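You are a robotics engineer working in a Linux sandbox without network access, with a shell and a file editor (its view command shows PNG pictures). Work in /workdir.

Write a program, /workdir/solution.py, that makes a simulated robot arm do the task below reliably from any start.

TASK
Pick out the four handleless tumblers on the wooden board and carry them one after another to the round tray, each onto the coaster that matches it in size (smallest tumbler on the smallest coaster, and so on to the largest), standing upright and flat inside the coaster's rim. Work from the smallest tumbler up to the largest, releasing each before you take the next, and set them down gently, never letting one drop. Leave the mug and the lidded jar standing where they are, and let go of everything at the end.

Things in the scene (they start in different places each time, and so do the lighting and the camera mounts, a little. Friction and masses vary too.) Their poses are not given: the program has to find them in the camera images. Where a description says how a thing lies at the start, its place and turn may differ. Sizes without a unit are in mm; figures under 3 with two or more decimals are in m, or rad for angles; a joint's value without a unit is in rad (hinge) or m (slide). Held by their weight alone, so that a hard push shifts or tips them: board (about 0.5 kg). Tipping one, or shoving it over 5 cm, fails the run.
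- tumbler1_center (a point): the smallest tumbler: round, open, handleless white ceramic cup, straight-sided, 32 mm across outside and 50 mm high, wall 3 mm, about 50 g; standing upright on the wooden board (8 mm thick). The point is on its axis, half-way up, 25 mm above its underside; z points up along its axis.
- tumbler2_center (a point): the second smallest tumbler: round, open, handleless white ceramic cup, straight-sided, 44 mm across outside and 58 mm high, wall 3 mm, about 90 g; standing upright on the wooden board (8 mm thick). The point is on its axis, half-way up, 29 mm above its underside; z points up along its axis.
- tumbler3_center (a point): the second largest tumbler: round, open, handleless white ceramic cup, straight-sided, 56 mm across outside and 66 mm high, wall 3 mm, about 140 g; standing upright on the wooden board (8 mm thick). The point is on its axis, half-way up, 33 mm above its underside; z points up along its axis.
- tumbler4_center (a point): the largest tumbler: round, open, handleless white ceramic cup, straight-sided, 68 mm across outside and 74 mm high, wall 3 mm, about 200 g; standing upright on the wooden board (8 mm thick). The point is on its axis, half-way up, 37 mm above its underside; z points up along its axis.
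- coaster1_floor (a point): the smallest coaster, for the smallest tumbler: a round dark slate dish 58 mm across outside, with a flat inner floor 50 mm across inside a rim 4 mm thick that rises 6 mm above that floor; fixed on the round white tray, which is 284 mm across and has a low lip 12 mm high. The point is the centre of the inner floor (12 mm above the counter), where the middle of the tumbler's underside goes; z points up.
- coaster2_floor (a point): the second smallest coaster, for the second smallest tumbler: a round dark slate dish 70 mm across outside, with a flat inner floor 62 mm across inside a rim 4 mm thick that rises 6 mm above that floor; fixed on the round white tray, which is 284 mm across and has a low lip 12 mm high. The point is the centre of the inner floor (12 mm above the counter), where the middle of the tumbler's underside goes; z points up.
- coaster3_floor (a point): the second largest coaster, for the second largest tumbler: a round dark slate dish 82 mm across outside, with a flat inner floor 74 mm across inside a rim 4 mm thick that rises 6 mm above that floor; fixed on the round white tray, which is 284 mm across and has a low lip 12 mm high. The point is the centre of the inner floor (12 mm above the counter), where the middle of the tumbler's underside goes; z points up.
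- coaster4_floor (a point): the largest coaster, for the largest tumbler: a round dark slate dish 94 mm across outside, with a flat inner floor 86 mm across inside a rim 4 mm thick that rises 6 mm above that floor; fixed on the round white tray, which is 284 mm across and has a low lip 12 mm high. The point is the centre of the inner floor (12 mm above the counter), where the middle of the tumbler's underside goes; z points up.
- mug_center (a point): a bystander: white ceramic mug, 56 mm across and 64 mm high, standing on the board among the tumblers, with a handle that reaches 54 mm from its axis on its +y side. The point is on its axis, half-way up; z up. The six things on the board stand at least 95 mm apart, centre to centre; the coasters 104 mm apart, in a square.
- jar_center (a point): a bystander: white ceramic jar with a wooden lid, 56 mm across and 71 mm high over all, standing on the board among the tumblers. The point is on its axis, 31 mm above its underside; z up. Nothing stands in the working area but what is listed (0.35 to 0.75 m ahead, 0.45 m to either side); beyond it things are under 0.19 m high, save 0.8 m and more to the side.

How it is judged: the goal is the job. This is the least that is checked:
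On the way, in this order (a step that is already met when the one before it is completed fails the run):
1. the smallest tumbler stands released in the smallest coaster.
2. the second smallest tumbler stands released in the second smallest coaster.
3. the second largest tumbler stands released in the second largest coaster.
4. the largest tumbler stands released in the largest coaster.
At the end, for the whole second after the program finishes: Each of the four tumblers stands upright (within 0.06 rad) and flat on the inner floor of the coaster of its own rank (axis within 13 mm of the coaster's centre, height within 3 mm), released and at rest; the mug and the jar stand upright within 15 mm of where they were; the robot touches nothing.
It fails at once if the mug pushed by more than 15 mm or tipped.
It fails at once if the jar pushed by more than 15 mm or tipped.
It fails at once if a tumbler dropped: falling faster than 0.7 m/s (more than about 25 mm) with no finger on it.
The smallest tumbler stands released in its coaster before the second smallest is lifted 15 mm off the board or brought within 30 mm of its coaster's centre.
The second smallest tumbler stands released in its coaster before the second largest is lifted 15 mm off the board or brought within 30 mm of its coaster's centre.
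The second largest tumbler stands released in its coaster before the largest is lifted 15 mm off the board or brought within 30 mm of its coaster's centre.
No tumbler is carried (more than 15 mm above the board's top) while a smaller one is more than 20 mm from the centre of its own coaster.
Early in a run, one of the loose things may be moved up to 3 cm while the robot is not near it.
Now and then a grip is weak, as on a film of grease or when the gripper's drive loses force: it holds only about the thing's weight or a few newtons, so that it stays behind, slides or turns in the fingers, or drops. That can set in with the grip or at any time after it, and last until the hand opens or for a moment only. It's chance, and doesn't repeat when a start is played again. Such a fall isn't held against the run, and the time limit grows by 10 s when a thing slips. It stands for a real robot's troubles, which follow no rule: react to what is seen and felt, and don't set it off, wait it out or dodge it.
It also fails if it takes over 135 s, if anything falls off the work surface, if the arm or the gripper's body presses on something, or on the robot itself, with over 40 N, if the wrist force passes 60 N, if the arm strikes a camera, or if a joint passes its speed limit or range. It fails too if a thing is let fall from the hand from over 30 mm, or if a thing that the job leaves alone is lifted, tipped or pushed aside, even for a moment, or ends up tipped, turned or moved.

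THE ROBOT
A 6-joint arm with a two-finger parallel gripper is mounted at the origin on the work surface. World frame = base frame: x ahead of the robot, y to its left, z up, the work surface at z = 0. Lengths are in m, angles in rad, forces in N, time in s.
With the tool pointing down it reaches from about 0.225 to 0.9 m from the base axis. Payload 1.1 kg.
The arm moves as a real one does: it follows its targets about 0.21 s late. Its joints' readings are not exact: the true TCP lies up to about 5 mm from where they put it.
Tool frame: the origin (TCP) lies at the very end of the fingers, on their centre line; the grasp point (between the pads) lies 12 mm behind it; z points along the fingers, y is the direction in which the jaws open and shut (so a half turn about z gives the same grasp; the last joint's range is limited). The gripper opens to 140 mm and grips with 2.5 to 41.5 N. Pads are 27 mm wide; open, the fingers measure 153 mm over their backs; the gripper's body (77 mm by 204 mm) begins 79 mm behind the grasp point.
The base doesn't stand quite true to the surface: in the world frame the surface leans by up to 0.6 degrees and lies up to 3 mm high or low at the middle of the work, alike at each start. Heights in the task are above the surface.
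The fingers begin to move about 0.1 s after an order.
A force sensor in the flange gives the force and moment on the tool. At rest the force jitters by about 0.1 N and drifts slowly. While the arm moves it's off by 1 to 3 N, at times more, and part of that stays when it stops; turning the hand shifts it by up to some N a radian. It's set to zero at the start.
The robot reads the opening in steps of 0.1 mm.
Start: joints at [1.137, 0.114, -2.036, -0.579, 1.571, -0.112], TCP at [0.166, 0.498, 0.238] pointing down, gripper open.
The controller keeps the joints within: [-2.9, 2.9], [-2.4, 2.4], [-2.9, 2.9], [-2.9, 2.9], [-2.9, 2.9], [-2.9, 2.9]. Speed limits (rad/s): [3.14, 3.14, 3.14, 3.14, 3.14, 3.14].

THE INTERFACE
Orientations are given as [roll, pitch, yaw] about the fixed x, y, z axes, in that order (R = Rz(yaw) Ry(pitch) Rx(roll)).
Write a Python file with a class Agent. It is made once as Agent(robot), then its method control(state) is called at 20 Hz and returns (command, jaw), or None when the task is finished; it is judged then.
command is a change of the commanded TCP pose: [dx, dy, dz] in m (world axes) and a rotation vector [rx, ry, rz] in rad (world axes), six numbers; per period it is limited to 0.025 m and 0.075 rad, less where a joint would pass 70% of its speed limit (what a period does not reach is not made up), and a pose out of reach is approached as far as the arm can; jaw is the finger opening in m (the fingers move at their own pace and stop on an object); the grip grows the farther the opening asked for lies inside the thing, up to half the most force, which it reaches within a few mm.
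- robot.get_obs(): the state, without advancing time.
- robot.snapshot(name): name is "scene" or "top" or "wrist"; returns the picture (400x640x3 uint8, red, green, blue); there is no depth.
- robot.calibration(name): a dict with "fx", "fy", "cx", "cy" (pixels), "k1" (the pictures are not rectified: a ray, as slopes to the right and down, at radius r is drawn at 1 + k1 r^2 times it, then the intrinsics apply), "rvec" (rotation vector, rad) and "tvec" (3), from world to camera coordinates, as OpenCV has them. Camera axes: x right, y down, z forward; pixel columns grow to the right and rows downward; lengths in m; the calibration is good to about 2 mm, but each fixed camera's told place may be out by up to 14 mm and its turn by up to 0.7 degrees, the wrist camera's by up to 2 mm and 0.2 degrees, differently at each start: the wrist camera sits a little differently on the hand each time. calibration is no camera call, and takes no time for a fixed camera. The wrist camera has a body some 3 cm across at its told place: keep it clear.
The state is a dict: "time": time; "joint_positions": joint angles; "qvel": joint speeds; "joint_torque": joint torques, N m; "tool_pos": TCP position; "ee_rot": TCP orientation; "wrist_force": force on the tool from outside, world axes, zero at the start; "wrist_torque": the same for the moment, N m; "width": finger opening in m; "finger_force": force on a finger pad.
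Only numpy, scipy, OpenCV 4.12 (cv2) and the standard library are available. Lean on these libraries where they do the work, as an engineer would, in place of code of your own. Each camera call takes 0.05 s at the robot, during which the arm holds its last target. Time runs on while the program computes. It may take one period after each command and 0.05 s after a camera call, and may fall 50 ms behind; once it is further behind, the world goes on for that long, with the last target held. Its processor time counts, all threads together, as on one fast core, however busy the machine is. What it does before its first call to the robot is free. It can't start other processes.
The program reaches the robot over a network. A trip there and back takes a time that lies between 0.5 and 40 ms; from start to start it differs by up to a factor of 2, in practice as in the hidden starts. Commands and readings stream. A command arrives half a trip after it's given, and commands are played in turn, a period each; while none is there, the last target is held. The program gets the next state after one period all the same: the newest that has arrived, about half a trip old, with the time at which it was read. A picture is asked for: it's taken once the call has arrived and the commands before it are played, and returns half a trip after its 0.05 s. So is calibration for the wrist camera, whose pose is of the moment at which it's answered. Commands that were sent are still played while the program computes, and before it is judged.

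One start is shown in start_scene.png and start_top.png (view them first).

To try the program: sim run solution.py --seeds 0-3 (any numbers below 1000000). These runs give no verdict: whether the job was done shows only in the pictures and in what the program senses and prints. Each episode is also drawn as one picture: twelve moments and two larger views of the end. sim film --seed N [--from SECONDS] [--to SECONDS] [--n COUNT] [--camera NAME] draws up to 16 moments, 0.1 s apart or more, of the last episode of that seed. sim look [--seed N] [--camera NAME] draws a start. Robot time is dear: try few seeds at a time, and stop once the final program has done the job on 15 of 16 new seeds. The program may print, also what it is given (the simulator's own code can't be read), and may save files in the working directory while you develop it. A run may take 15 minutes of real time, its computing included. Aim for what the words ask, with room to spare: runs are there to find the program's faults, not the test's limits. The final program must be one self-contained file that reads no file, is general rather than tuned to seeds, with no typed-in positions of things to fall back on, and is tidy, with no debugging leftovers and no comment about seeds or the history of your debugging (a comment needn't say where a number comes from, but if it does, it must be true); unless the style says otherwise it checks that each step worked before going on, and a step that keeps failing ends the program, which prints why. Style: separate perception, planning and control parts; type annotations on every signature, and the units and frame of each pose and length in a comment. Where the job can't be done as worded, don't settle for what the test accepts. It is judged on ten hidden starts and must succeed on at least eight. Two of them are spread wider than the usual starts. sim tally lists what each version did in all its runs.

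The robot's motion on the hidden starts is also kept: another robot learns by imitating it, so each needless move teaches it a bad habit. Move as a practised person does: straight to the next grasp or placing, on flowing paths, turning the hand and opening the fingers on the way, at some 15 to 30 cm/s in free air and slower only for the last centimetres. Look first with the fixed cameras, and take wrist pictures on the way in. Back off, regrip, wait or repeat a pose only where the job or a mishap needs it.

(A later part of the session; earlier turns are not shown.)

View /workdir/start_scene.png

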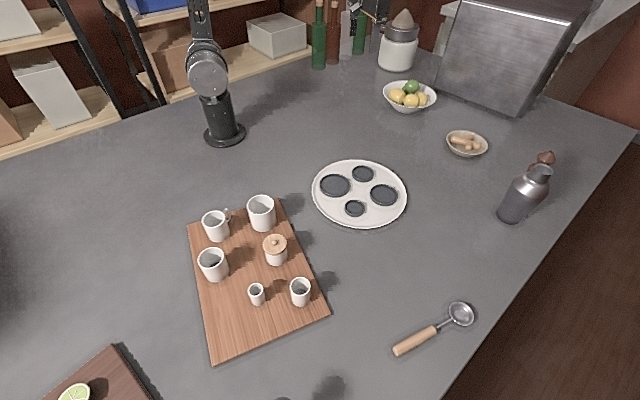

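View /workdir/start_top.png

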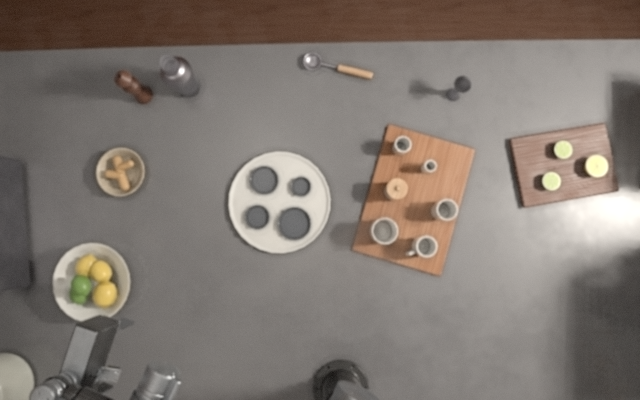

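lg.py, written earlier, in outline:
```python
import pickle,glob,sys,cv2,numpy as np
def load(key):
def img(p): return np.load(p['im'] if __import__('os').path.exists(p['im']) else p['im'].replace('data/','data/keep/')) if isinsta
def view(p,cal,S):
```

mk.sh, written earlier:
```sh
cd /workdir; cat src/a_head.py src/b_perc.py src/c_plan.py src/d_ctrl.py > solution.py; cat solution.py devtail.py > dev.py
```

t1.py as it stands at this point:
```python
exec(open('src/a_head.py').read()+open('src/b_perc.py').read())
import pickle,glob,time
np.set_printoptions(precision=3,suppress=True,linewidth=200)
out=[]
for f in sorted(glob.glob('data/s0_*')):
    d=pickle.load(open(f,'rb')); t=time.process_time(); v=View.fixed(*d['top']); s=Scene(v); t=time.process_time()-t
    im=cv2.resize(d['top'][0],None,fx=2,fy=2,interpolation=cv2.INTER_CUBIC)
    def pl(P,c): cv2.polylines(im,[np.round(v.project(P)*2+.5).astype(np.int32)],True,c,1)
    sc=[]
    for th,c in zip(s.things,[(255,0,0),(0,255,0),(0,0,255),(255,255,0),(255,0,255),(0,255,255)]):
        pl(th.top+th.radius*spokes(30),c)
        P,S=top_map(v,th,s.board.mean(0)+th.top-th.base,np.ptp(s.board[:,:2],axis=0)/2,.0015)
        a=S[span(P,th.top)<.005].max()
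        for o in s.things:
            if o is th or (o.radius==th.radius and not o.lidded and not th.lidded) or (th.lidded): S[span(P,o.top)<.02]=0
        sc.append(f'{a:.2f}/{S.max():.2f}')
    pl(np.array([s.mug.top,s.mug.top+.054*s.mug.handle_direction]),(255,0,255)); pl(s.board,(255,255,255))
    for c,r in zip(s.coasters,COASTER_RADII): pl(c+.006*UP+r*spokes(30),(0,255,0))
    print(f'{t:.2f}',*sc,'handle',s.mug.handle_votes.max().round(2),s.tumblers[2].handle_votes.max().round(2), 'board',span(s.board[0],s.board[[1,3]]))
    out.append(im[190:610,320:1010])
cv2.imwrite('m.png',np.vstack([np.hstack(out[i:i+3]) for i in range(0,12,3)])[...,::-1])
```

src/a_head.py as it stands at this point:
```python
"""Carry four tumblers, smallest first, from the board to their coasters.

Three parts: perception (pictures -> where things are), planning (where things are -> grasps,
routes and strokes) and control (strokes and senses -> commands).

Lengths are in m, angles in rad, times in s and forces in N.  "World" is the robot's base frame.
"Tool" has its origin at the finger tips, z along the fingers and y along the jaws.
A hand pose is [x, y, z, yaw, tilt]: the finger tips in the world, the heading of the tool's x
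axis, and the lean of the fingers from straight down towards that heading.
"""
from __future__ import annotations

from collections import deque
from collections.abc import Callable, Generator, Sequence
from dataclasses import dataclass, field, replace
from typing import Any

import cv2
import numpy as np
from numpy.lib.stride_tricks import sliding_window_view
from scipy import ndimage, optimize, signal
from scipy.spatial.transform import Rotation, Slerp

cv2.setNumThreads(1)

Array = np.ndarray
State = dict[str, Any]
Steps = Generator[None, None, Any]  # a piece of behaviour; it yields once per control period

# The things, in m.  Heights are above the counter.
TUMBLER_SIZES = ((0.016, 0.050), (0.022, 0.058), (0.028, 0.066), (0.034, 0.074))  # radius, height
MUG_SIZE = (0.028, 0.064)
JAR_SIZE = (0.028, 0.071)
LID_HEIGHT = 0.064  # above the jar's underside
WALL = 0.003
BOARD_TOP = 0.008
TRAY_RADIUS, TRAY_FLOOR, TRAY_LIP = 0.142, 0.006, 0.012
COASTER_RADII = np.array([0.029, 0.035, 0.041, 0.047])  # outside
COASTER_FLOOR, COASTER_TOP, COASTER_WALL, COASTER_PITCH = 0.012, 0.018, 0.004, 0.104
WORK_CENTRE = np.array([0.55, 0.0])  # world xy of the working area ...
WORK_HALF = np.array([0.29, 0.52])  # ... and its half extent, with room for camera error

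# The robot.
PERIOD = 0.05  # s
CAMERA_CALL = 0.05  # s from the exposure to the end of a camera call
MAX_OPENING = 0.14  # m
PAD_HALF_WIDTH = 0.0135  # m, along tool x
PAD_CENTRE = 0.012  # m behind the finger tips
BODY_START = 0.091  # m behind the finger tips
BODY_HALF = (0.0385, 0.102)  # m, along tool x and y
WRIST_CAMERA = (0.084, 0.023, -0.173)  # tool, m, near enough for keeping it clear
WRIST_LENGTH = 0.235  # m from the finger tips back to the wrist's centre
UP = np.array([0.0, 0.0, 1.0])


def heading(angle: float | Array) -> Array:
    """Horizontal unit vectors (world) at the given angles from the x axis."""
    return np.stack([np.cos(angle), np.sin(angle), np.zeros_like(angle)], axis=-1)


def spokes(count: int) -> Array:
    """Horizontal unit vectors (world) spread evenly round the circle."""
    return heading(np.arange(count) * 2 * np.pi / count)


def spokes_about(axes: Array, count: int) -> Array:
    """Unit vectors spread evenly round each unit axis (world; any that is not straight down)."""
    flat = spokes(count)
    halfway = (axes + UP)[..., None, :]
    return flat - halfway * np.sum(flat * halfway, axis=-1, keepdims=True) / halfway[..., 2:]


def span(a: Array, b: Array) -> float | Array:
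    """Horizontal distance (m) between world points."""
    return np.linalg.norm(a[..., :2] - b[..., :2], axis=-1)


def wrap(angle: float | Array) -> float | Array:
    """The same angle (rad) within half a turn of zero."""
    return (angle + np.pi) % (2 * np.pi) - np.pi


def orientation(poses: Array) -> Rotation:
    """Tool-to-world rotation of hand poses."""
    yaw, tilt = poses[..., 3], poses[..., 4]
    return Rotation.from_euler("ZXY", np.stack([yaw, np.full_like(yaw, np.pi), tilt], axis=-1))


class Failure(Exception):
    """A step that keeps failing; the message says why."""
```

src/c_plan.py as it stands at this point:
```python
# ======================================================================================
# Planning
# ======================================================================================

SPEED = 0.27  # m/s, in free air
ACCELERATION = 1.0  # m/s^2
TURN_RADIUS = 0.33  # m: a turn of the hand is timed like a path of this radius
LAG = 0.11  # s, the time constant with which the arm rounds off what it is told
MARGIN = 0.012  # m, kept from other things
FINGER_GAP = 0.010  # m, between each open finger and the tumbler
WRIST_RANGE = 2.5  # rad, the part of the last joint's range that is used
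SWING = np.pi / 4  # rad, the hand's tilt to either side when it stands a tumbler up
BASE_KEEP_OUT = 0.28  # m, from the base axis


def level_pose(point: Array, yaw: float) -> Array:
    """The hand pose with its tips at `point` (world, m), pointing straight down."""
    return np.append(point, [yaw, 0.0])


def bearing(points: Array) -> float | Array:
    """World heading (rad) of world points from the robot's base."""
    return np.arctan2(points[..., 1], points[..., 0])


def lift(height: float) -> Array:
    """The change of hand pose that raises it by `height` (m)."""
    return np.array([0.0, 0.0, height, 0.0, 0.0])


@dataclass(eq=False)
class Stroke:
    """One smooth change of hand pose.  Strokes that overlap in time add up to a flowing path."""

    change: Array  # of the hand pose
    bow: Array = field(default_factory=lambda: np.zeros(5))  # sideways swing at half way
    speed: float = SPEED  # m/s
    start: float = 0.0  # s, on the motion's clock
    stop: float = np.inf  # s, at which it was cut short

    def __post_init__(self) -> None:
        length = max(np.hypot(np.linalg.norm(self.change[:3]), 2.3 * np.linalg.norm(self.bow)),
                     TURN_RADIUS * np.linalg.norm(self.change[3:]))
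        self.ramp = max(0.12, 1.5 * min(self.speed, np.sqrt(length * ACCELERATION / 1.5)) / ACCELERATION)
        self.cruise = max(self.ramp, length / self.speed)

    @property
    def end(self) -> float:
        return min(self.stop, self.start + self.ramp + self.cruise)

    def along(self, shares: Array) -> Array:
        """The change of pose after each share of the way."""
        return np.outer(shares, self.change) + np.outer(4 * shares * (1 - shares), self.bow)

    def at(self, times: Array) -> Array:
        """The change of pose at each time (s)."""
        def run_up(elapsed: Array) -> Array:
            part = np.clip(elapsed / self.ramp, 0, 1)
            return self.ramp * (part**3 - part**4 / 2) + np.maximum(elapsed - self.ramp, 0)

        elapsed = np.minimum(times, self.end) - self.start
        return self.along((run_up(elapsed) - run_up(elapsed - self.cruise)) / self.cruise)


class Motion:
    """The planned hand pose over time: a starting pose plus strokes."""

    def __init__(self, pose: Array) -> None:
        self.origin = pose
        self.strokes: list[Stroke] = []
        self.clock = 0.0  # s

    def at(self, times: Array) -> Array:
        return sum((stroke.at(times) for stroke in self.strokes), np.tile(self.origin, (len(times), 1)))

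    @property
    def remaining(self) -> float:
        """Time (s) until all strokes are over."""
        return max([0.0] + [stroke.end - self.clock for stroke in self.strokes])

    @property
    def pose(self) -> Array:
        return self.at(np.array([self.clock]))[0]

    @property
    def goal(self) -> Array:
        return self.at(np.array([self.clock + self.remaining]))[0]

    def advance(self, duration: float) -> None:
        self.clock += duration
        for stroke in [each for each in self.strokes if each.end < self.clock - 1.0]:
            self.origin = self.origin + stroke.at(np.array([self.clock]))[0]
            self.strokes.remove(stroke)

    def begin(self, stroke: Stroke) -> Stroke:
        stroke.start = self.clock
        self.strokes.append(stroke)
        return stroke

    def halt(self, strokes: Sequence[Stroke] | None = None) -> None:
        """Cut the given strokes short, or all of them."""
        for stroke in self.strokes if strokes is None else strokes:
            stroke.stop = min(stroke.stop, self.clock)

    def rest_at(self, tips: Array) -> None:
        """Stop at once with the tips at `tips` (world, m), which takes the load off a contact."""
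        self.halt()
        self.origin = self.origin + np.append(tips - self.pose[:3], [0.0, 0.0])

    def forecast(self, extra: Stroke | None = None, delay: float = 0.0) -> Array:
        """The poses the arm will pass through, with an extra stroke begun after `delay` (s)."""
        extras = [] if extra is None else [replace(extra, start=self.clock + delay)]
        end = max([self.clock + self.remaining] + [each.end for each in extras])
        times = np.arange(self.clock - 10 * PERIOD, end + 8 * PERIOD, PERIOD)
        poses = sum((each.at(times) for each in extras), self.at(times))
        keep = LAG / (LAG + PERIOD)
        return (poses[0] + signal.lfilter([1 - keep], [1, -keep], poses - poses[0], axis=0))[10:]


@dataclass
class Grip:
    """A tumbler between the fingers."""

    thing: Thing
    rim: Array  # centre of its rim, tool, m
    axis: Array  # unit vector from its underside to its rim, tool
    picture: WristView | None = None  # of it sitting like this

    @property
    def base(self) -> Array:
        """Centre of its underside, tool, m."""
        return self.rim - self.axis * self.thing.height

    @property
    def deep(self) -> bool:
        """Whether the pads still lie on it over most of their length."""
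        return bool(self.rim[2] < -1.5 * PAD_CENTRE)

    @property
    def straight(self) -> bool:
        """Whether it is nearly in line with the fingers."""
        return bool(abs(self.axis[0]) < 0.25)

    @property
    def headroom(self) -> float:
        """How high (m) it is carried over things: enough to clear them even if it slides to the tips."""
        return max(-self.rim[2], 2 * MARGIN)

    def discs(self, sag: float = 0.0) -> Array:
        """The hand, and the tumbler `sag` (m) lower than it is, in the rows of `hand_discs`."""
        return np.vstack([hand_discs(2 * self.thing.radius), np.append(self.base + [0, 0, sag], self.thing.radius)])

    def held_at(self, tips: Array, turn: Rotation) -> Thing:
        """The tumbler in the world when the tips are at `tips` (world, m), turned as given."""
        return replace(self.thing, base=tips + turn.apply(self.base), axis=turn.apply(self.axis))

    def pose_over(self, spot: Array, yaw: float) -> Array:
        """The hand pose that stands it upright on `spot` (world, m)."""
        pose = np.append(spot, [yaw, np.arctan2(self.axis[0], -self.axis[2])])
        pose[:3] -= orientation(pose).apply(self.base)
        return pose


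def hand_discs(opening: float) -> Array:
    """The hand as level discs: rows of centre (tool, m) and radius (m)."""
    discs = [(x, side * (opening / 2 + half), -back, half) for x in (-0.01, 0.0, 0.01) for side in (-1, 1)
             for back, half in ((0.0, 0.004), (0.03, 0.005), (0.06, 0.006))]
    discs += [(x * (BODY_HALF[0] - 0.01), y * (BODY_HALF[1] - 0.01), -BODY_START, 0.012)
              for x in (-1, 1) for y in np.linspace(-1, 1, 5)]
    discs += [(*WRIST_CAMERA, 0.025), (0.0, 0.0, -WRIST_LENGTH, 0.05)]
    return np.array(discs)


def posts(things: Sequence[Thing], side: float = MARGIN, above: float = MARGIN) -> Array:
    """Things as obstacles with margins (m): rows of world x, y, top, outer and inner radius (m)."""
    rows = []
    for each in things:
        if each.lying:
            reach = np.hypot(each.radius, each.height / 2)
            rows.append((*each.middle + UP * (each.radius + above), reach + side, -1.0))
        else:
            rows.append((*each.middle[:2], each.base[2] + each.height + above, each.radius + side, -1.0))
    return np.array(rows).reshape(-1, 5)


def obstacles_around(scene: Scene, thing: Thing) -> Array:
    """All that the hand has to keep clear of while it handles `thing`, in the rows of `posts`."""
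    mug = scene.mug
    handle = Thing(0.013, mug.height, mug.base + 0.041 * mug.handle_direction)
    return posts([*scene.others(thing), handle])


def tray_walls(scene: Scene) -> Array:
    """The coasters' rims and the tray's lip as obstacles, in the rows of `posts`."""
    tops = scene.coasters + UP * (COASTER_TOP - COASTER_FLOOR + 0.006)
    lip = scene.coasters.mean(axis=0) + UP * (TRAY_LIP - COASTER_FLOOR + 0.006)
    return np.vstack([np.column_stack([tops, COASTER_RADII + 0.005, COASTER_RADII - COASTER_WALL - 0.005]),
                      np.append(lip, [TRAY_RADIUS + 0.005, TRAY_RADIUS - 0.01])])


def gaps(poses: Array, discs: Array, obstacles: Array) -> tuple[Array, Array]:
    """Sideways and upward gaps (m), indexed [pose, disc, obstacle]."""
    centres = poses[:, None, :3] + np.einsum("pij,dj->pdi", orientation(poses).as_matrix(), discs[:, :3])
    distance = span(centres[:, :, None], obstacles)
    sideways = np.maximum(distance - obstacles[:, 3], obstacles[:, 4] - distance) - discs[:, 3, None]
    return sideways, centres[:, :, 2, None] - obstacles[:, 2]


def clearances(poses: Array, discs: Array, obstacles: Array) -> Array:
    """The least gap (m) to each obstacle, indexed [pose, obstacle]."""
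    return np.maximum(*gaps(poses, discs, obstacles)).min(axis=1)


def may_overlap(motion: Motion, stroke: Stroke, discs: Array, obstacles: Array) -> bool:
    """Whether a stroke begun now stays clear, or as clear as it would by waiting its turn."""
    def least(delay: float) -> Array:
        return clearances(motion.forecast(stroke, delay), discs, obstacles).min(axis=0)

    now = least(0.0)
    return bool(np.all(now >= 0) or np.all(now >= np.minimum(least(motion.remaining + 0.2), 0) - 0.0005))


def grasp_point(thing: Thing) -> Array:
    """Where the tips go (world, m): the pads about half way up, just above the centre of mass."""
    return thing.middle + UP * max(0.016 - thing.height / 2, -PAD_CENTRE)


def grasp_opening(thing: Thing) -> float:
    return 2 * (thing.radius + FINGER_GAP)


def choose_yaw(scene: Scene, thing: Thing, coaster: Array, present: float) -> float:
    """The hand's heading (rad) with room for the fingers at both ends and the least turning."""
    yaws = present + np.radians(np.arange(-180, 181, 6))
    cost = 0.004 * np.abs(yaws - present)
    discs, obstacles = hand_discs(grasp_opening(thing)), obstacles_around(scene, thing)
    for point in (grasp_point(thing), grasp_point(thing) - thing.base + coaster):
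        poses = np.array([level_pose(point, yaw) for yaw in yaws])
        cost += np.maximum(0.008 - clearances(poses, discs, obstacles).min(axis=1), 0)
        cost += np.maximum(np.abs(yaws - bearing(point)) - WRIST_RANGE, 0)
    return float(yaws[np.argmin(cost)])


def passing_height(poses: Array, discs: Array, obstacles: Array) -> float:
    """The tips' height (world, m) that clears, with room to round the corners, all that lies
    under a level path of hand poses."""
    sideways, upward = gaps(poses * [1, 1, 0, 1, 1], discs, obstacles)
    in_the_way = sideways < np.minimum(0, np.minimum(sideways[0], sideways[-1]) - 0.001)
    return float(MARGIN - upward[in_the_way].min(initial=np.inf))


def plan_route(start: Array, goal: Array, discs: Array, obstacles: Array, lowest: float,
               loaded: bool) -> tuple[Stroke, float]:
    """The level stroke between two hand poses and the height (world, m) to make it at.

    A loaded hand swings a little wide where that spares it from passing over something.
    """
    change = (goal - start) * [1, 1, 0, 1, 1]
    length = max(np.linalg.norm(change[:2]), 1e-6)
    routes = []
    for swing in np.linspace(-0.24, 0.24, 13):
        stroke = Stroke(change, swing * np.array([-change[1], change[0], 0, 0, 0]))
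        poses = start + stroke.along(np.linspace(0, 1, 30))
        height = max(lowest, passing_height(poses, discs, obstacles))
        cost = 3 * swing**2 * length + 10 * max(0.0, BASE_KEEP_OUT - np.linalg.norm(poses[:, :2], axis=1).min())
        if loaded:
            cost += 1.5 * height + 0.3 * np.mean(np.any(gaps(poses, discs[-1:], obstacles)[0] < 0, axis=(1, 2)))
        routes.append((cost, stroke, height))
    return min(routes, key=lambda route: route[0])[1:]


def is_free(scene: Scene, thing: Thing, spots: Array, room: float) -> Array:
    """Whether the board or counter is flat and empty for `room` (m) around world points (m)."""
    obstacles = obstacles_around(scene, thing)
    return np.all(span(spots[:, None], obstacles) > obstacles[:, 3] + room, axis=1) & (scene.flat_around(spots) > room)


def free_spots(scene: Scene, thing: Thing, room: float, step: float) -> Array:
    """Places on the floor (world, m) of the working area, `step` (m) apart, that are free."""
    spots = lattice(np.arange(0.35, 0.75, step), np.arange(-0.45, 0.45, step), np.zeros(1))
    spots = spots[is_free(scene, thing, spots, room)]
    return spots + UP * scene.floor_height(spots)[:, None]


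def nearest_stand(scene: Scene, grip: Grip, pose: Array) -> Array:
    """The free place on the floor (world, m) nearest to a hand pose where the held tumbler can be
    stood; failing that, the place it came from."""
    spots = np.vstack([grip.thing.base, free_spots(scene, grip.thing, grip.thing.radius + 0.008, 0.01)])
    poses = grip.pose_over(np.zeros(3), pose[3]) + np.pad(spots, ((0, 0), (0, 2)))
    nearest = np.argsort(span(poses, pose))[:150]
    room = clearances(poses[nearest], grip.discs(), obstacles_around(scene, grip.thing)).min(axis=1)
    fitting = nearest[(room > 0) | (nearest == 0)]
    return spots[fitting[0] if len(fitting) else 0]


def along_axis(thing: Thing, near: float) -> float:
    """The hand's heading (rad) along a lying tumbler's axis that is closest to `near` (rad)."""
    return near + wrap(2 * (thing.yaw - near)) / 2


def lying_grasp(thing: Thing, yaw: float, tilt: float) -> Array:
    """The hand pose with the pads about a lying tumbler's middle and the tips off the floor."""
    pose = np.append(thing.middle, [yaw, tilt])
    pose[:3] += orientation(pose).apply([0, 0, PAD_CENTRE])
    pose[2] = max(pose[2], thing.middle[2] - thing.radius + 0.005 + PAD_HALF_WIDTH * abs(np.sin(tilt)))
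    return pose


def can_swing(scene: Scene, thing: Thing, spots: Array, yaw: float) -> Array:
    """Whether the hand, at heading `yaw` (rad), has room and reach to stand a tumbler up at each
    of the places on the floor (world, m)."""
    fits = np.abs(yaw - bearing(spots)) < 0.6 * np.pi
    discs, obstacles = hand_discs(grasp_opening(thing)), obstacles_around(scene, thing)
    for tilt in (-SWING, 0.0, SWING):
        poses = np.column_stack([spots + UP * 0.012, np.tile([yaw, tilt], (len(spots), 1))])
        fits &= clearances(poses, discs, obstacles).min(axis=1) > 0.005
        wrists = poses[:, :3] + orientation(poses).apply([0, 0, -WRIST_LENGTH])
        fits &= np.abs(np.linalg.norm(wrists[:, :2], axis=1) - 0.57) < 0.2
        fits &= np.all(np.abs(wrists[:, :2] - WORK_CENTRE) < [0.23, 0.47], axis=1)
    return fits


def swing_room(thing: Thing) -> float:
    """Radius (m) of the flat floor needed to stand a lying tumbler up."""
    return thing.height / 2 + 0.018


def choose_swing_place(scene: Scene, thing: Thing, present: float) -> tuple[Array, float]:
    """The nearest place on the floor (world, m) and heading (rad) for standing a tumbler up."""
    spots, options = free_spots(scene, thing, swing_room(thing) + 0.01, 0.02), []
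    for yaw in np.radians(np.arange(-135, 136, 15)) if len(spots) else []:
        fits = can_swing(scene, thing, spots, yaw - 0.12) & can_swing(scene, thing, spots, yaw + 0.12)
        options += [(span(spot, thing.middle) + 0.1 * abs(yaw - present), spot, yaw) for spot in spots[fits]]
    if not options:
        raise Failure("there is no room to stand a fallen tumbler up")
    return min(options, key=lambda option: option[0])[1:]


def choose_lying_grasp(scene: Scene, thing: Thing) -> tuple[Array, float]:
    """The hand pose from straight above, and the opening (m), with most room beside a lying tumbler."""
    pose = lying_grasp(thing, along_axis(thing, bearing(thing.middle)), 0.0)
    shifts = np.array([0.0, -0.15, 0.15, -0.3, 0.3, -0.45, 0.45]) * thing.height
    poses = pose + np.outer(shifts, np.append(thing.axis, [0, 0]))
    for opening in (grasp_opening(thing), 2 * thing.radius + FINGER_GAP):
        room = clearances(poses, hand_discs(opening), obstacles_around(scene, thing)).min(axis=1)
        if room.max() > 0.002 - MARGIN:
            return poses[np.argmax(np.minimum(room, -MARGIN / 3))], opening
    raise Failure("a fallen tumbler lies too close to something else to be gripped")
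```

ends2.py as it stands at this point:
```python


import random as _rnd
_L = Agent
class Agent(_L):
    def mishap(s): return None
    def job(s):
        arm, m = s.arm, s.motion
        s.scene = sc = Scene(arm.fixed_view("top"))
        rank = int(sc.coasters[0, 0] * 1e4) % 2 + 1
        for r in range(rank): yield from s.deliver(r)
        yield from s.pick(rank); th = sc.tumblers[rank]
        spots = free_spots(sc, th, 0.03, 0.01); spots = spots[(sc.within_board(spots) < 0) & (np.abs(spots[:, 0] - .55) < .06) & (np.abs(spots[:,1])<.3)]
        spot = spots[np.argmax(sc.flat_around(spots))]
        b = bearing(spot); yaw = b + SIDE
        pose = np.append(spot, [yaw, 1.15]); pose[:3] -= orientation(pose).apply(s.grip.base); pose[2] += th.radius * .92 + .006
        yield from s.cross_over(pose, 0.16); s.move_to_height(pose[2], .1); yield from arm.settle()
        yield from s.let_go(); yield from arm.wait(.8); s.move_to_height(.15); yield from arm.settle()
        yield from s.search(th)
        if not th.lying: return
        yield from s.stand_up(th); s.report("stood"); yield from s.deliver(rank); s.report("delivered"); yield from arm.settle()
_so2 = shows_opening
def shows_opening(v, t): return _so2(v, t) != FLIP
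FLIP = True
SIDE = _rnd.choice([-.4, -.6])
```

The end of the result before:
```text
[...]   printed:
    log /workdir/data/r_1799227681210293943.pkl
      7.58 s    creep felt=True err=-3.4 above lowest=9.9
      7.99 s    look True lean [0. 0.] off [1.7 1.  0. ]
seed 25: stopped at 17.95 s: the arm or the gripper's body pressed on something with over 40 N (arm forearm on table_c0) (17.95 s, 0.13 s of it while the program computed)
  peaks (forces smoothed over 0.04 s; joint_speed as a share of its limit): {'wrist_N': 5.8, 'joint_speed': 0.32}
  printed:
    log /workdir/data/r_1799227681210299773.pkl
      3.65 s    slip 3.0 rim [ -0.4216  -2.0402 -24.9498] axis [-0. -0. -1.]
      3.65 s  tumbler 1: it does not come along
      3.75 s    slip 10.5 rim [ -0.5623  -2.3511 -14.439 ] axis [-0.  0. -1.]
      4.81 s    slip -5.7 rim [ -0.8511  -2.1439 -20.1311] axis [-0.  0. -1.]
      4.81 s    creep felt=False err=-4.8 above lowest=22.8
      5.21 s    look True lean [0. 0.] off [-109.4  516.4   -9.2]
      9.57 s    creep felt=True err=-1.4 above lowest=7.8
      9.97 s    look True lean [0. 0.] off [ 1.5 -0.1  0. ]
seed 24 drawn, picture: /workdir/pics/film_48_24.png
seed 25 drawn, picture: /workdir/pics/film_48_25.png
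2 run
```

```bash
cd /workdir && sim film --seed 25 --from 15 --to 18 --n 6; python3 - <<'E'
from lg import *
rows,pics,cal,S=load('1210299773')
for r in rows[-50::7]: print(r[0]['time'],r[1],r[0]['tool_pos'],np.array(r[0]['joint_positions']))
# fit planar UR-like kinematics
Q=np.array([r[0]['joint_positions'] for r in rows]); P=np.array([r[0]['tool_pos'] for r in rows]); Z=Rotation.from_euler('xyz',[r[0]['ee_rot'] for r in rows]).apply([0,0,1])
a=Q[:,1];b=a+Q[:,2];c=b+Q[:,3]
for sg in (1,-1):
  for s2 in (1,-1):
    b=a+sg*Q[:,2]; c=b+s2*Q[:,3]
    A=np.column_stack([a*0+1,np.cos(a),np.sin(a),np.cos(b),np.sin(b),np.cos(c),np.sin(c),Z[:,2]])
    x,res,*_=np.linalg.lstsq(A,P[:,2],rcond=None); print(sg,s2,x,res)
E
ls pics | tail -3
```

```text
picture: /workdir/pics/part_3_25.png
15.4833 [ 0.578   0.0495  0.16   -0.0338  0.6815] [0.5767 0.0753 0.1603] [ 0.0019  0.4717 -2.3362 -1.7979  1.6373 -0.1133]
15.8333 [ 0.5814  0.0147  0.16   -0.268   0.8463] [0.5803 0.0397 0.1603] [-0.0056  0.5972 -2.3724 -2.1245  1.5031  0.0688]
16.1833 [ 0.5847 -0.0201  0.16   -0.5022  1.011 ] [0.5829 0.0041 0.1598] [ 0.0148  0.7352 -2.3547 -2.3781  1.2959  0.2224]
16.5333 [ 0.5873 -0.0479  0.16   -0.6889  1.1424] [ 0.5864 -0.0304  0.1599] [ 0.049   0.8648 -2.2795 -2.5355  1.0408  0.332 ]
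16.8833 [ 0.5875 -0.0495  0.1475 -0.6997  1.15  ] [ 0.5875 -0.0479  0.1597] [ 0.0663  0.9304 -2.2194 -2.5889  0.8968  0.3717]
17.2333 [ 0.5875 -0.0495  0.1125 -0.6997  1.15  ] [ 0.5879 -0.0488  0.1373] [ 0.0691  1.0008 -2.1899 -2.6354  0.8828  0.3748]
17.5833 [ 0.5875 -0.0495  0.0775 -0.6997  1.15  ] [ 0.588  -0.0487  0.1028] [ 0.0694  1.0964 -2.1487 -2.6901  0.8821  0.375 ]
17.9333 [ 0.5875 -0.0495  0.0425 -0.6997  1.15  ] [ 0.5881 -0.0489  0.0685] [ 0.0693  1.1893 -2.0998 -2.7359  0.8813  0.3749]
1 1 [ 0.3103  0.1339 -0.8154  0.3823 -0.3354  0.0652  0.16    0.1529] [0.0024]
1 -1 [ 0.7416  0.0669 -0.6927  0.1445 -0.1419  0.0964  0.0004  0.6098] [0.0125]
-1 1 [ 0.2455  0.4367 -0.      0.3802 -0.      0.1538 -0.      0.233 ] [0.]
-1 -1 [ 0.4629  0.3975 -0.0085  0.4199  0.1873  0.06   -0.0772  0.4575] [0.0048]
part_1_7.png
part_2_15.png
part_3_25.png
```

```bash
cd /workdir && python3 - <<'E'
p='src/a_head.py'; s=open(p).read()
s=s.replace("""UP = np.array""","""WRIST_LINK, LINK_RADIUS = 0.154, 0.05  # m: from there to the forearm's end, and half the link's girth
UP = np.array""",1).replace("and half the link's girth","and half its thickness")
open(p,'w').write(s)
p='src/c_plan.py'; s=open(p).read()
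s=s.replace("""def can_swing(""",'''def wrist_link(poses: Array) -> tuple[Array, Array]:
    """The wrist's centre and the forearm's end (world, m) for hand poses."""
    fingers = orientation(poses).apply(UP)
    wrists = poses[:, :3] - WRIST_LENGTH * fingers
    link = np.cross(heading(bearing(wrists) + np.pi / 2), fingers)
    return wrists, wrists + WRIST_LINK * link / np.linalg.norm(link, axis=1, keepdims=True)


def can_swing(''')
s=s.replace("""        wrists = poses[:, :3] + orientation(poses).apply([0, 0, -WRIST_LENGTH])
""","""        wrists, forearms = wrist_link(poses)
        for joints in (forearms, (wrists + forearms) / 2):
            ball = np.array([[0.0, 0.0, LINK_RADIUS, LINK_RADIUS]])
            fits &= clearances(np.pad(joints, ((0, 0), (0, 2))), ball, obstacles).min(axis=1) > 0
""").replace("(0.0, 0.0, -WRIST_LENGTH, 0.05)","(0.0, 0.0, -WRIST_LENGTH, LINK_RADIUS)")
s=s.replace("""            ball = np.array([[0.0, 0.0, LINK_RADIUS, LINK_RADIUS]])
""","").replace("""    for tilt in (-SWING, 0.0, SWING):
""","""    underside = np.array([[0.0, 0.0, LINK_RADIUS, LINK_RADIUS]])  # of a joint, as a disc
    for tilt in (-SWING, 0.0, SWING):
""").replace("(0, 2))), ball,","(0, 2))), underside,")
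s=s.replace('''"""Whether the hand, at heading `yaw` (rad), has room and reach to stand a tumbler up at each
    of the places''','''"""Whether the arm, with the hand at heading `yaw` (rad), has room and reach to stand a tumbler
    up at each of the places''')
open(p,'w').write(s)
s=open('ends2.py').read()
s=s.replace("SIDE = _rnd.choice([-.4, -.6])","SIDE = -np.pi / 2").replace("FLIP = True","FLIP = False")
s=s.replace("        yield from s.stand_up(th);","""        global FLIP
        FLIP = _rnd.random() < .7; print("FLIP", FLIP)
        if _rnd.random() < .7:
            g = lying_grasp(th, along_axis(th, m.goal[3]), 0.); arm.jaw = grasp_opening(th)
            yield from s.grip_by_feel(th, g); g[3] += 1.4; yield from s.cross_over(g, g[2] + .02); yield from s.lower_to(g[2], .005); yield from s.let_go(); s.move_to_height(.15); yield from arm.settle(); s.report("turned")
        yield from s.stand_up(th);""")
open('ends2.py','w').write(s)
E
sh mk.sh; cat dev.py ends2.py > devends.py; rm -f data/r_*;  sim run devends.py --seeds 24,25,27
```

```text
seed 24: ran (42.27 s, 0.38 s of it while the program computed)
  peaks (forces smoothed over 0.04 s; joint_speed as a share of its limit): {'wrist_N': 11.35, 'joint_speed': 0.7}
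  printed:
    log /workdir/data/r_1799227751527748548.pkl
      7.58 s    creep felt=True err=-3.4 above lowest=9.9
      7.99 s    look True lean [0. 0.] off [1.7 1.  0. ]
      lying score 0.98
      lying score 0.98
     22.68 s    found [0.4755 0.1312 0.0199] [-0.2225  0.9749  0.    ]
    FLIP True
      opening False
     30.31 s    creep felt=False err=inf above lowest=-0.2
     34.31 s    creep felt=True err=inf above lowest=10.7
     36.61 s    look True lean [0. 0.] off [-148.4 -128.3   -6.1]
     36.61 s  stood
     39.62 s    creep felt=True err=4.7 above lowest=14.6
     40.67 s    look True lean [0. 0.] off [ 0.4 -6.  -0. ]
     40.67 s  delivered
seed 25: stopped at 16.71 s: the arm or the gripper's body pressed on something with over 40 N (gripper body/arm wrist3 on jar_c2) (16.71 s, 0.13 s of it while the program computed)
  peaks (forces smoothed over 0.04 s; joint_speed as a share of its limit): {'wrist_N': 42.25, 'joint_speed': 0.58}
  printed:
    log /workdir/data/r_1799227751514045128.pkl
      7.12 s    creep felt=True err=-2.9 above lowest=11.1
      7.52 s    look True lean [0. 0.] off [ 1.4 -0.1 -0. ]
seed 27: ran (52.8 s, 0.75 s of it while the program computed)
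  peaks (forces smoothed over 0.04 s; joint_speed as a share of its limit): {'wrist_N': 20.22, 'joint_speed': 0.68}
  printed:
    log /workdir/data/r_1799227751735689866.pkl
      7.97 s    creep felt=True err=-1.8 above lowest=10.7
      8.37 s    look True lean [0. 0.] off [ 1.7  1.  -0. ]
     14.08 s    creep felt=True err=0.3 above lowest=11.8
     14.48 s    look True lean [0. 0.] off [2.6 1.3 0. ]
      lying score 0.95
      lying score 0.95
     27.51 s    found [0.4729 0.1252 0.0262] [-0.1637  0.9865  0.    ]
    FLIP True
     30.02 s    creep felt=False err=inf above lowest=0.6
     33.83 s    creep felt=True err=inf above lowest=5.0
     35.17 s  turned
     37.99 s    creep felt=False err=inf above lowest=0.6
     40.94 s    creep felt=True err=inf above lowest=8.2
     41.09 s    moved to [0.491  0.0894 0.0262] [-0.8695  0.494   0.    ]
      opening False
     45.59 s    creep felt=False err=inf above lowest=0.6
     48.84 s    creep felt=True err=inf above lowest=34.5
     51.39 s    look False lean [0. 0.] off [ -72.9 -120.2   -8.5]
    Stopped: it does not stand after being turned up
seed 24 drawn, picture: /workdir/pics/film_51_24.png
seed 25 drawn, picture: /workdir/pics/film_51_25.png
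seed 27 drawn, picture: /workdir/pics/film_51_27.png
3 run
```

```bash
cd /workdir && python3 lg.py 1735689866 41 53 | awk 'NR%4==0'; cp m.png m2.png; python3 lg.py 1527748548 27 41 | awk 'NR>190 && NR%2==0'; sim film --seed 27 --from 43 --to 52 --n 12
```

View /workdir/m2.png

View /workdir/m.png

```text
41.19 [ 0.4906  0.0896  0.0182 -0.5236  0.    ] [0.4917 0.0893 0.0135] 0.076 0.0736 0.0 [-5.5 -1.5  0.3] 0.000
41.39 [ 0.4906  0.0896  0.0536 -0.5236  0.    ] [0.4902 0.0892 0.0173] 0.076 0.0760 0.0 [-6.2 -1.5 -0.4] 0.000
41.59 [ 0.4906  0.0896  0.0838 -0.5236 -0.0006] [0.4901 0.0892 0.0452] 0.076 0.0760 0.0 [-6.2 -1.6 -0.2] 0.000
41.79 [ 0.4901  0.0899  0.0862 -0.5236 -0.0539] [0.4915 0.0893 0.0763] 0.076 0.0760 0.0 [-5.9 -1.4 -0.1] 0.000
41.99 [ 0.4888  0.0907  0.0862 -0.5236 -0.2025] [0.4899 0.0898 0.0845] 0.076 0.0760 0.0 [-5.5 -1.1 -0.3] 0.000
42.19 [ 0.4874  0.0915  0.0862 -0.5236 -0.3661] [0.4891 0.0903 0.086 ] 0.076 0.0760 0.0 [-6.5 -1.5  0.2] 0.000
42.39 [ 0.4859  0.0923  0.0862 -0.5236 -0.5298] [0.4881 0.0909 0.0863] 0.076 0.0760 0.0 [-6.1 -1.1 -0.2] 0.000
42.59 [ 0.4845  0.0932  0.0862 -0.5236 -0.6902] [0.4866 0.0916 0.0863] 0.076 0.0760 0.0 [-6.2 -1.1  0.3] 0.000
42.79 [ 0.4837  0.0936  0.0862 -0.5236 -0.7789] [0.4852 0.0923 0.0864] 0.076 0.0760 0.0 [-6.8 -1.1  0.3] 0.000
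42.99 [ 0.4836  0.0936  0.0862 -0.5236 -0.7854] [0.4844 0.0927 0.0864] 0.076 0.0760 0.0 [-7.  -1.2  0.7] 0.000
43.19 [ 0.4836  0.0936  0.0862 -0.5236 -0.7854] [0.484  0.0931 0.0869] 0.076 0.0760 0.0 [-6.5 -1.2  0.6] 0.000
43.39 [ 0.4836  0.0936  0.0862 -0.5236 -0.7854] [0.4841 0.0933 0.087 ] 0.076 0.0760 0.0 [-6.6 -1.5  0.4] 0.000
43.64 [ 0.4844  0.093   0.0862 -0.5128 -0.7854] [0.4842 0.0932 0.0868] 0.076 0.0760 0.0 [-6.6 -1.3  0.5] 0.000
43.84 [ 0.485   0.0925  0.0859 -0.5036 -0.7854] [0.4849 0.0922 0.0868] 0.076 0.0760 0.0 [-6.5 -0.6  0.7] 0.000
44.04 [ 0.485   0.0925  0.0656 -0.5036 -0.7854] [0.4856 0.0916 0.0858] 0.076 0.0760 0.0 [-6.8 -1.2  1.4] 0.000
44.24 [ 0.485   0.0925  0.0366 -0.5036 -0.7854] [0.4869 0.0918 0.0706] 0.076 0.0760 0.0 [-6.4 -0.7  0.8] 0.000
44.44 [ 0.485   0.0925  0.0284 -0.5036 -0.7854] [0.4853 0.092  0.0439] 0.076 0.0760 0.0 [-6.5 -1.5  0.3] 0.000
44.64 [ 0.485   0.0925  0.0254 -0.5036 -0.7854] [0.4854 0.0921 0.0313] 0.076 0.0760 0.0 [-6.9 -1.   0.9] 0.000
44.84 [ 0.485   0.0925  0.0224 -0.5036 -0.7854] [0.4859 0.092  0.0273] 0.076 0.0760 0.0 [-7.1 -1.5  0.5] 0.000
45.04 [ 0.485   0.0925  0.0194 -0.5036 -0.7854] [0.4858 0.092  0.0238] 0.076 0.0760 0.0 [-7.8 -1.   0.5] 0.001
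45.24 [ 0.485   0.0925  0.0177 -0.5036 -0.7854] [0.4857 0.0921 0.0207] 0.076 0.0760 0.0 [-6.9 -1.4  0.6] 0.001
45.44 [ 0.485   0.0925  0.0177 -0.5036 -0.7854] [0.4856 0.0921 0.0186] 0.076 0.0760 0.0 [-6.9 -1.3  0.6] 0.001
45.64 [ 0.485   0.0925  0.0169 -0.5036 -0.7854] [0.4857 0.092  0.0183] 0.044 0.0760 0.0 [-7.1 -1.6  0.6] 0.000
45.84 [ 0.485   0.0925  0.0172 -0.5036 -0.7854] [0.4857 0.0921 0.0177] 0.044 0.0557 20.8 [-7.6 -1.8  3.9] 0.001
46.04 [ 0.485   0.0925  0.0377 -0.5036 -0.7854] [0.4856 0.0921 0.0178] 0.044 0.0562 5.0 [-6.8 -1.6  0.1] 0.000
46.24 [ 0.4851  0.0925  0.0582 -0.5036 -0.781 ] [0.484  0.0922 0.0327] 0.044 0.0554 4.1 [-6.3 -1.2 -0.4] 0.000
46.44 [ 0.4858  0.0921  0.0585 -0.5036 -0.7006] [0.4872 0.0918 0.054 ] 0.044 0.0444 0.0 [-6.1 -0.8  0.6] 0.000
46.64 [ 0.4873  0.0912  0.0585 -0.5036 -0.542 ] [0.487  0.0913 0.0577] 0.044 0.0441 0.0 [-7.8 -1.8  0.2] 0.000
46.84 [ 0.4889  0.0904  0.0585 -0.5036 -0.3784] [0.4881 0.0907 0.0582] 0.044 0.0441 0.0 [-6.6 -1.3  0.2] 0.000
47.04 [ 0.4904  0.0895  0.0585 -0.5036 -0.2147] [0.4897 0.09   0.0583] 0.044 0.0441 0.0 [-5.6 -0.8 -0.4] 0.000
47.24 [ 0.492   0.0887  0.0585 -0.5036 -0.0511] [0.4914 0.0892 0.0581] 0.044 0.0441 0.0 [-6.2 -1.7  0.2] 0.000
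47.44 [ 0.4935  0.0878  0.0585 -0.5036  0.1126] [0.4932 0.0883 0.0582] 0.044 0.0441 0.0 [-6.4 -2.7 -0.2] 0.000
47.64 [ 0.4951  0.087   0.0585 -0.5036  0.2762] [0.4954 0.0876 0.0589] 0.044 0.0441 0.0 [-6.1 -1.9 -0.6] 0.000
47.84 [ 0.4966  0.0861  0.0585 -0.5036  0.4398] [0.4973 0.0868 0.0589] 0.044 0.0441 0.0 [-5.7 -1.9 -0.2] 0.000
48.04 [ 0.4982  0.0853  0.0585 -0.5036  0.6035] [0.4992 0.086  0.059 ] 0.044 0.0441 0.0 [-5.7 -1.4 -0. ] 0.000
48.24 [ 0.4995  0.0845  0.0585 -0.5036  0.7444] [0.5011 0.0854 0.0592] 0.044 0.0441 0.0 [-5.  -1.5  0.2] 0.000
48.44 [ 0.4999  0.0843  0.0585 -0.5036  0.7853] [0.5008 0.0847 0.058 ] 0.044 0.0441 0.0 [-4.9 -2.1 -0.1] 0.000
48.64 [ 0.4999  0.0843  0.0453 -0.5036  0.7854] [0.5002 0.0844 0.0578] 0.044 0.0441 0.0 [-4.9 -1.8  0.2] 0.000
48.84 [ 0.4999  0.0843  0.0485 -0.5036  0.7854] [0.501  0.0837 0.05  ] 0.076 0.0441 2.7 [-6.2 -3.1  5.8] 0.000
49.04 [ 0.4999  0.0843  0.0485 -0.5036  0.7854] [0.5011 0.0839 0.0445] 0.076 0.0576 0.0 [-4.3 -2.1 -0.2] 0.000
49.24 [ 0.4999  0.0843  0.0605 -0.5036  0.7854] [0.5009 0.0838 0.0484] 0.076 0.0756 0.0 [-5.1 -2.4  0.1] 0.000
49.44 [ 0.4999  0.0843  0.0952 -0.5036  0.7854] [0.5003 0.0838 0.0584] 0.076 0.0760 0.0 [-5.5 -2.1 -0.6] 0.000
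49.64 [ 0.4998  0.0844  0.1042 -0.5036  0.7717] [0.5011 0.0841 0.0875] 0.076 0.0760 0.0 [-4.7 -1.6  1.2] 0.000
49.84 [ 0.4989  0.0849  0.1042 -0.5036  0.6639] [0.5006 0.0852 0.1019] 0.076 0.0760 0.0 [-5.2 -2.1  0.4] 0.000
50.04 [ 0.4976  0.0856  0.1042 -0.5036  0.5011] [0.4995 0.0859 0.1027] 0.076 0.0760 0.0 [-4.8 -2.3  0.2] 0.001
50.24 [ 0.4962  0.0864  0.1042 -0.5036  0.3374] [0.4986 0.0863 0.1033] 0.076 0.0760 0.0 [-4.9 -1.7 -0.3] 0.000
50.44 [ 0.4949  0.0871  0.1042 -0.5036  0.1738] [0.4973 0.0869 0.1033] 0.076 0.0760 0.0 [-6.2 -1.7 -0.4] 0.000
50.64 [ 0.4937  0.0878  0.1042 -0.5036  0.0364] [0.4957 0.0875 0.1031] 0.076 0.0760 0.0 [-5.5 -1.6 -0.7] 0.000
50.84 [ 0.4934  0.0879  0.1042 -0.5036  0.    ] [0.4944 0.0879 0.1039] 0.076 0.0760 0.0 [-6.1 -1.9  0.7] 0.000
51.04 [ 0.4934  0.0879  0.1042 -0.5036  0.    ] [0.4933 0.0881 0.1045] 0.076 0.0760 0.0 [-5.9 -1.4 -0.4] 0.000
51.29 [ 0.4934  0.0879  0.1042 -0.5036  0.    ] [0.4934 0.0879 0.1044] 0.076 0.0760 0.0 [-6.1 -1.5 -0.6] 0.000
36.66 [0.4687 0.1291 0.0927 1.7352 0.    ] [0.4678 0.1232 0.0954] 0.064 0.0639 0.0 [-0.3 -1.  -0.7] 0.000
36.76 [0.4681 0.1296 0.0762 1.7352 0.    ] [0.4683 0.1232 0.0955] 0.064 0.0639 0.0 [ 0.  -1.1 -0.9] 0.000
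36.91 [0.4681 0.1296 0.0497 1.7352 0.    ] [0.4694 0.1241 0.0891] 0.064 0.0639 0.0 [-0.5 -1.3  0.9] 0.000
37.01 [0.4681 0.1296 0.0259 1.7352 0.    ] [0.4688 0.1243 0.0768] 0.064 0.0639 0.0 [ 0.4 -1.4  2.2] 0.000
37.16 [0.4681 0.1296 0.0156 1.7352 0.    ] [0.4683 0.1244 0.0484] 0.064 0.0639 0.0 [ 1.2 -1.9  0.5] 0.000
37.26 [0.4681 0.1296 0.0149 1.7352 0.    ] [0.4671 0.1242 0.0318] 0.064 0.0639 0.0 [-0.3 -0.9  0. ] 0.000
37.36 [0.4681 0.1296 0.0149 1.7352 0.    ] [0.4665 0.1241 0.0213] 0.064 0.0639 0.0 [ 0.1 -1.3 -0.1] 0.000
37.46 [0.4681 0.1296 0.0149 1.7352 0.    ] [0.4667 0.1242 0.0172] 0.064 0.0639 0.0 [ 0.3 -1.7 -0. ] 0.000
37.56 [0.4681 0.1296 0.0149 1.7352 0.    ] [0.4672 0.1243 0.0162] 0.032 0.0639 0.0 [-0.1 -1.   0.3] 0.000
37.66 [0.4681 0.1296 0.0149 1.7352 0.    ] [0.4674 0.1244 0.0159] 0.032 0.0593 0.0 [-0.4 -0.9  0.1] 0.000
37.76 [0.4681 0.1296 0.0162 1.7352 0.    ] [0.4675 0.1245 0.0157] 0.032 0.0438 20.7 [ 0.3 -0.8  2.2] 0.007
37.91 [0.4681 0.1296 0.0277 1.7352 0.    ] [0.4676 0.1245 0.0157] 0.032 0.0438 20.7 [-0.8 -1.2  3.6] 0.000
38.01 [0.4681 0.1296 0.0386 1.7352 0.    ] [0.466  0.1243 0.0166] 0.032 0.0438 20.7 [-0.5 -1.4 -1.7] 0.000
38.11 [0.4686 0.13   0.055  1.7352 0.    ] [0.4654 0.1242 0.0233] 0.032 0.0438 20.7 [-0.3 -1.2 -0.9] 0.011
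38.26 [0.4734 0.134  0.063  1.7352 0.    ] [0.4661 0.1243 0.039 ] 0.032 0.0438 20.7 [-0.3 -1.  -0.9] 0.000
38.36 [0.4944 0.1514 0.0639 1.7352 0.    ] [0.4673 0.125  0.0493] 0.032 0.0438 20.7 [-0.8 -1.6 -1.7] 0.024
38.51 [0.5159 0.1691 0.0639 1.7352 0.    ] [0.4761 0.1317 0.0602] 0.032 0.0438 20.7 [-1.4 -2.2 -0.8] 0.001
38.61 [0.5473 0.1952 0.0639 1.7352 0.    ] [0.4889 0.1419 0.0632] 0.032 0.0438 20.7 [-2.  -1.5  0.3] 0.021
38.77 [0.5682 0.2129 0.0639 1.7352 0.    ] [0.5178 0.1653 0.0645] 0.032 0.0438 20.7 [-0.5 -1.9 -0.9] 0.000
38.87 [0.598  0.2376 0.0629 1.7352 0.    ] [0.5366 0.1812 0.0645] 0.032 0.0438 20.7 [-0.9 -1.2 -0.8] 0.025
39.02 [0.6119 0.2486 0.0543 1.7352 0.    ] [0.5677 0.207  0.0646] 0.032 0.0438 20.7 [-0.8 -1.7 -1.3] 0.001
39.12 [0.619  0.2543 0.033  1.7352 0.    ] [0.5865 0.2227 0.0633] 0.032 0.0438 20.7 [-0.3 -1.2 -0.3] 0.024
39.27 [0.6184 0.2534 0.0266 1.7352 0.    ] [0.6074 0.24   0.0519] 0.032 0.0438 20.7 [ 1.  -0.9  0. ] 0.000
39.37 [0.6183 0.2532 0.0248 1.7352 0.    ] [0.6125 0.245  0.0403] 0.032 0.0438 20.7 [-0.3 -0.7 -0.9] 0.001
39.47 [0.6183 0.2532 0.0233 1.7352 0.    ] [0.6144 0.2466 0.0315] 0.032 0.0438 20.7 [-0.4 -0.5 -0.6] 0.000
39.57 [0.6183 0.2532 0.0218 1.7352 0.    ] [0.6156 0.2471 0.0272] 0.032 0.0438 20.7 [-0.5 -1.1 -0.6] 0.000
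39.67 [0.6183 0.2532 0.0251 1.7352 0.    ] [0.6178 0.2479 0.0265] 0.064 0.0438 20.7 [-1.1 -1.2  4.7] 0.000
39.77 [0.6183 0.2532 0.0253 1.7352 0.    ] [0.6183 0.2481 0.026 ] 0.064 0.0485 0.0 [-0.6 -1.5 -0.2] 0.000
39.87 [0.6183 0.2532 0.0304 1.7352 0.    ] [0.6179 0.2481 0.0255] 0.064 0.0615 0.0 [-0.5 -1.4  0.3] 0.000
39.97 [0.6183 0.2532 0.0447 1.7352 0.    ] [0.6173 0.2479 0.0252] 0.064 0.0636 0.0 [-0.1 -1.3 -0.2] 0.000
40.07 [0.6183 0.2532 0.0658 1.7352 0.    ] [0.6164 0.2477 0.0286] 0.064 0.0639 0.0 [ 0.  -1.9 -0.6] 0.000
40.17 [0.6183 0.2532 0.0847 1.7352 0.    ] [0.6156 0.2475 0.0394] 0.064 0.0639 0.0 [-0.7 -0.9 -1.1] 0.000
40.27 [0.6183 0.2532 0.0949 1.7352 0.    ] [0.6164 0.2478 0.057 ] 0.064 0.0639 0.0 [ 0.4 -2.  -0.7] 0.000
40.37 [0.6183 0.2532 0.097  1.7352 0.    ] [0.6174 0.2481 0.0751] 0.064 0.0639 0.0 [-0.5 -2.  -0.2] 0.001
40.47 [0.6183 0.2532 0.097  1.7352 0.    ] [0.6178 0.2483 0.0878] 0.064 0.0639 0.0 [-1.4 -1.3  1.2] 0.001
40.57 [0.6183 0.2532 0.097  1.7352 0.    ] [0.6175 0.2482 0.0933] 0.064 0.0639 0.0 [ 0. -1. -0.] 0.000
40.72 [0.6183 0.2532 0.097  1.7352 0.    ] [0.6167 0.2479 0.0949] 0.064 0.0639 0.0 [-0.3 -1.3 -0.6] 0.000
40.82 [0.6183 0.2532 0.097  1.7352 0.    ] [0.6167 0.2479 0.0954] 0.064 0.0639 0.0 [-0.5 -1.4 -0.7] 0.000
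40.92 [0.6183 0.2532 0.097  1.7352 0.    ] [0.6168 0.2479 0.0959] 0.064 0.0639 0.0 [-0.1 -1.3 -0.6] 0.000
picture: /workdir/pics/part_4_27.png
```

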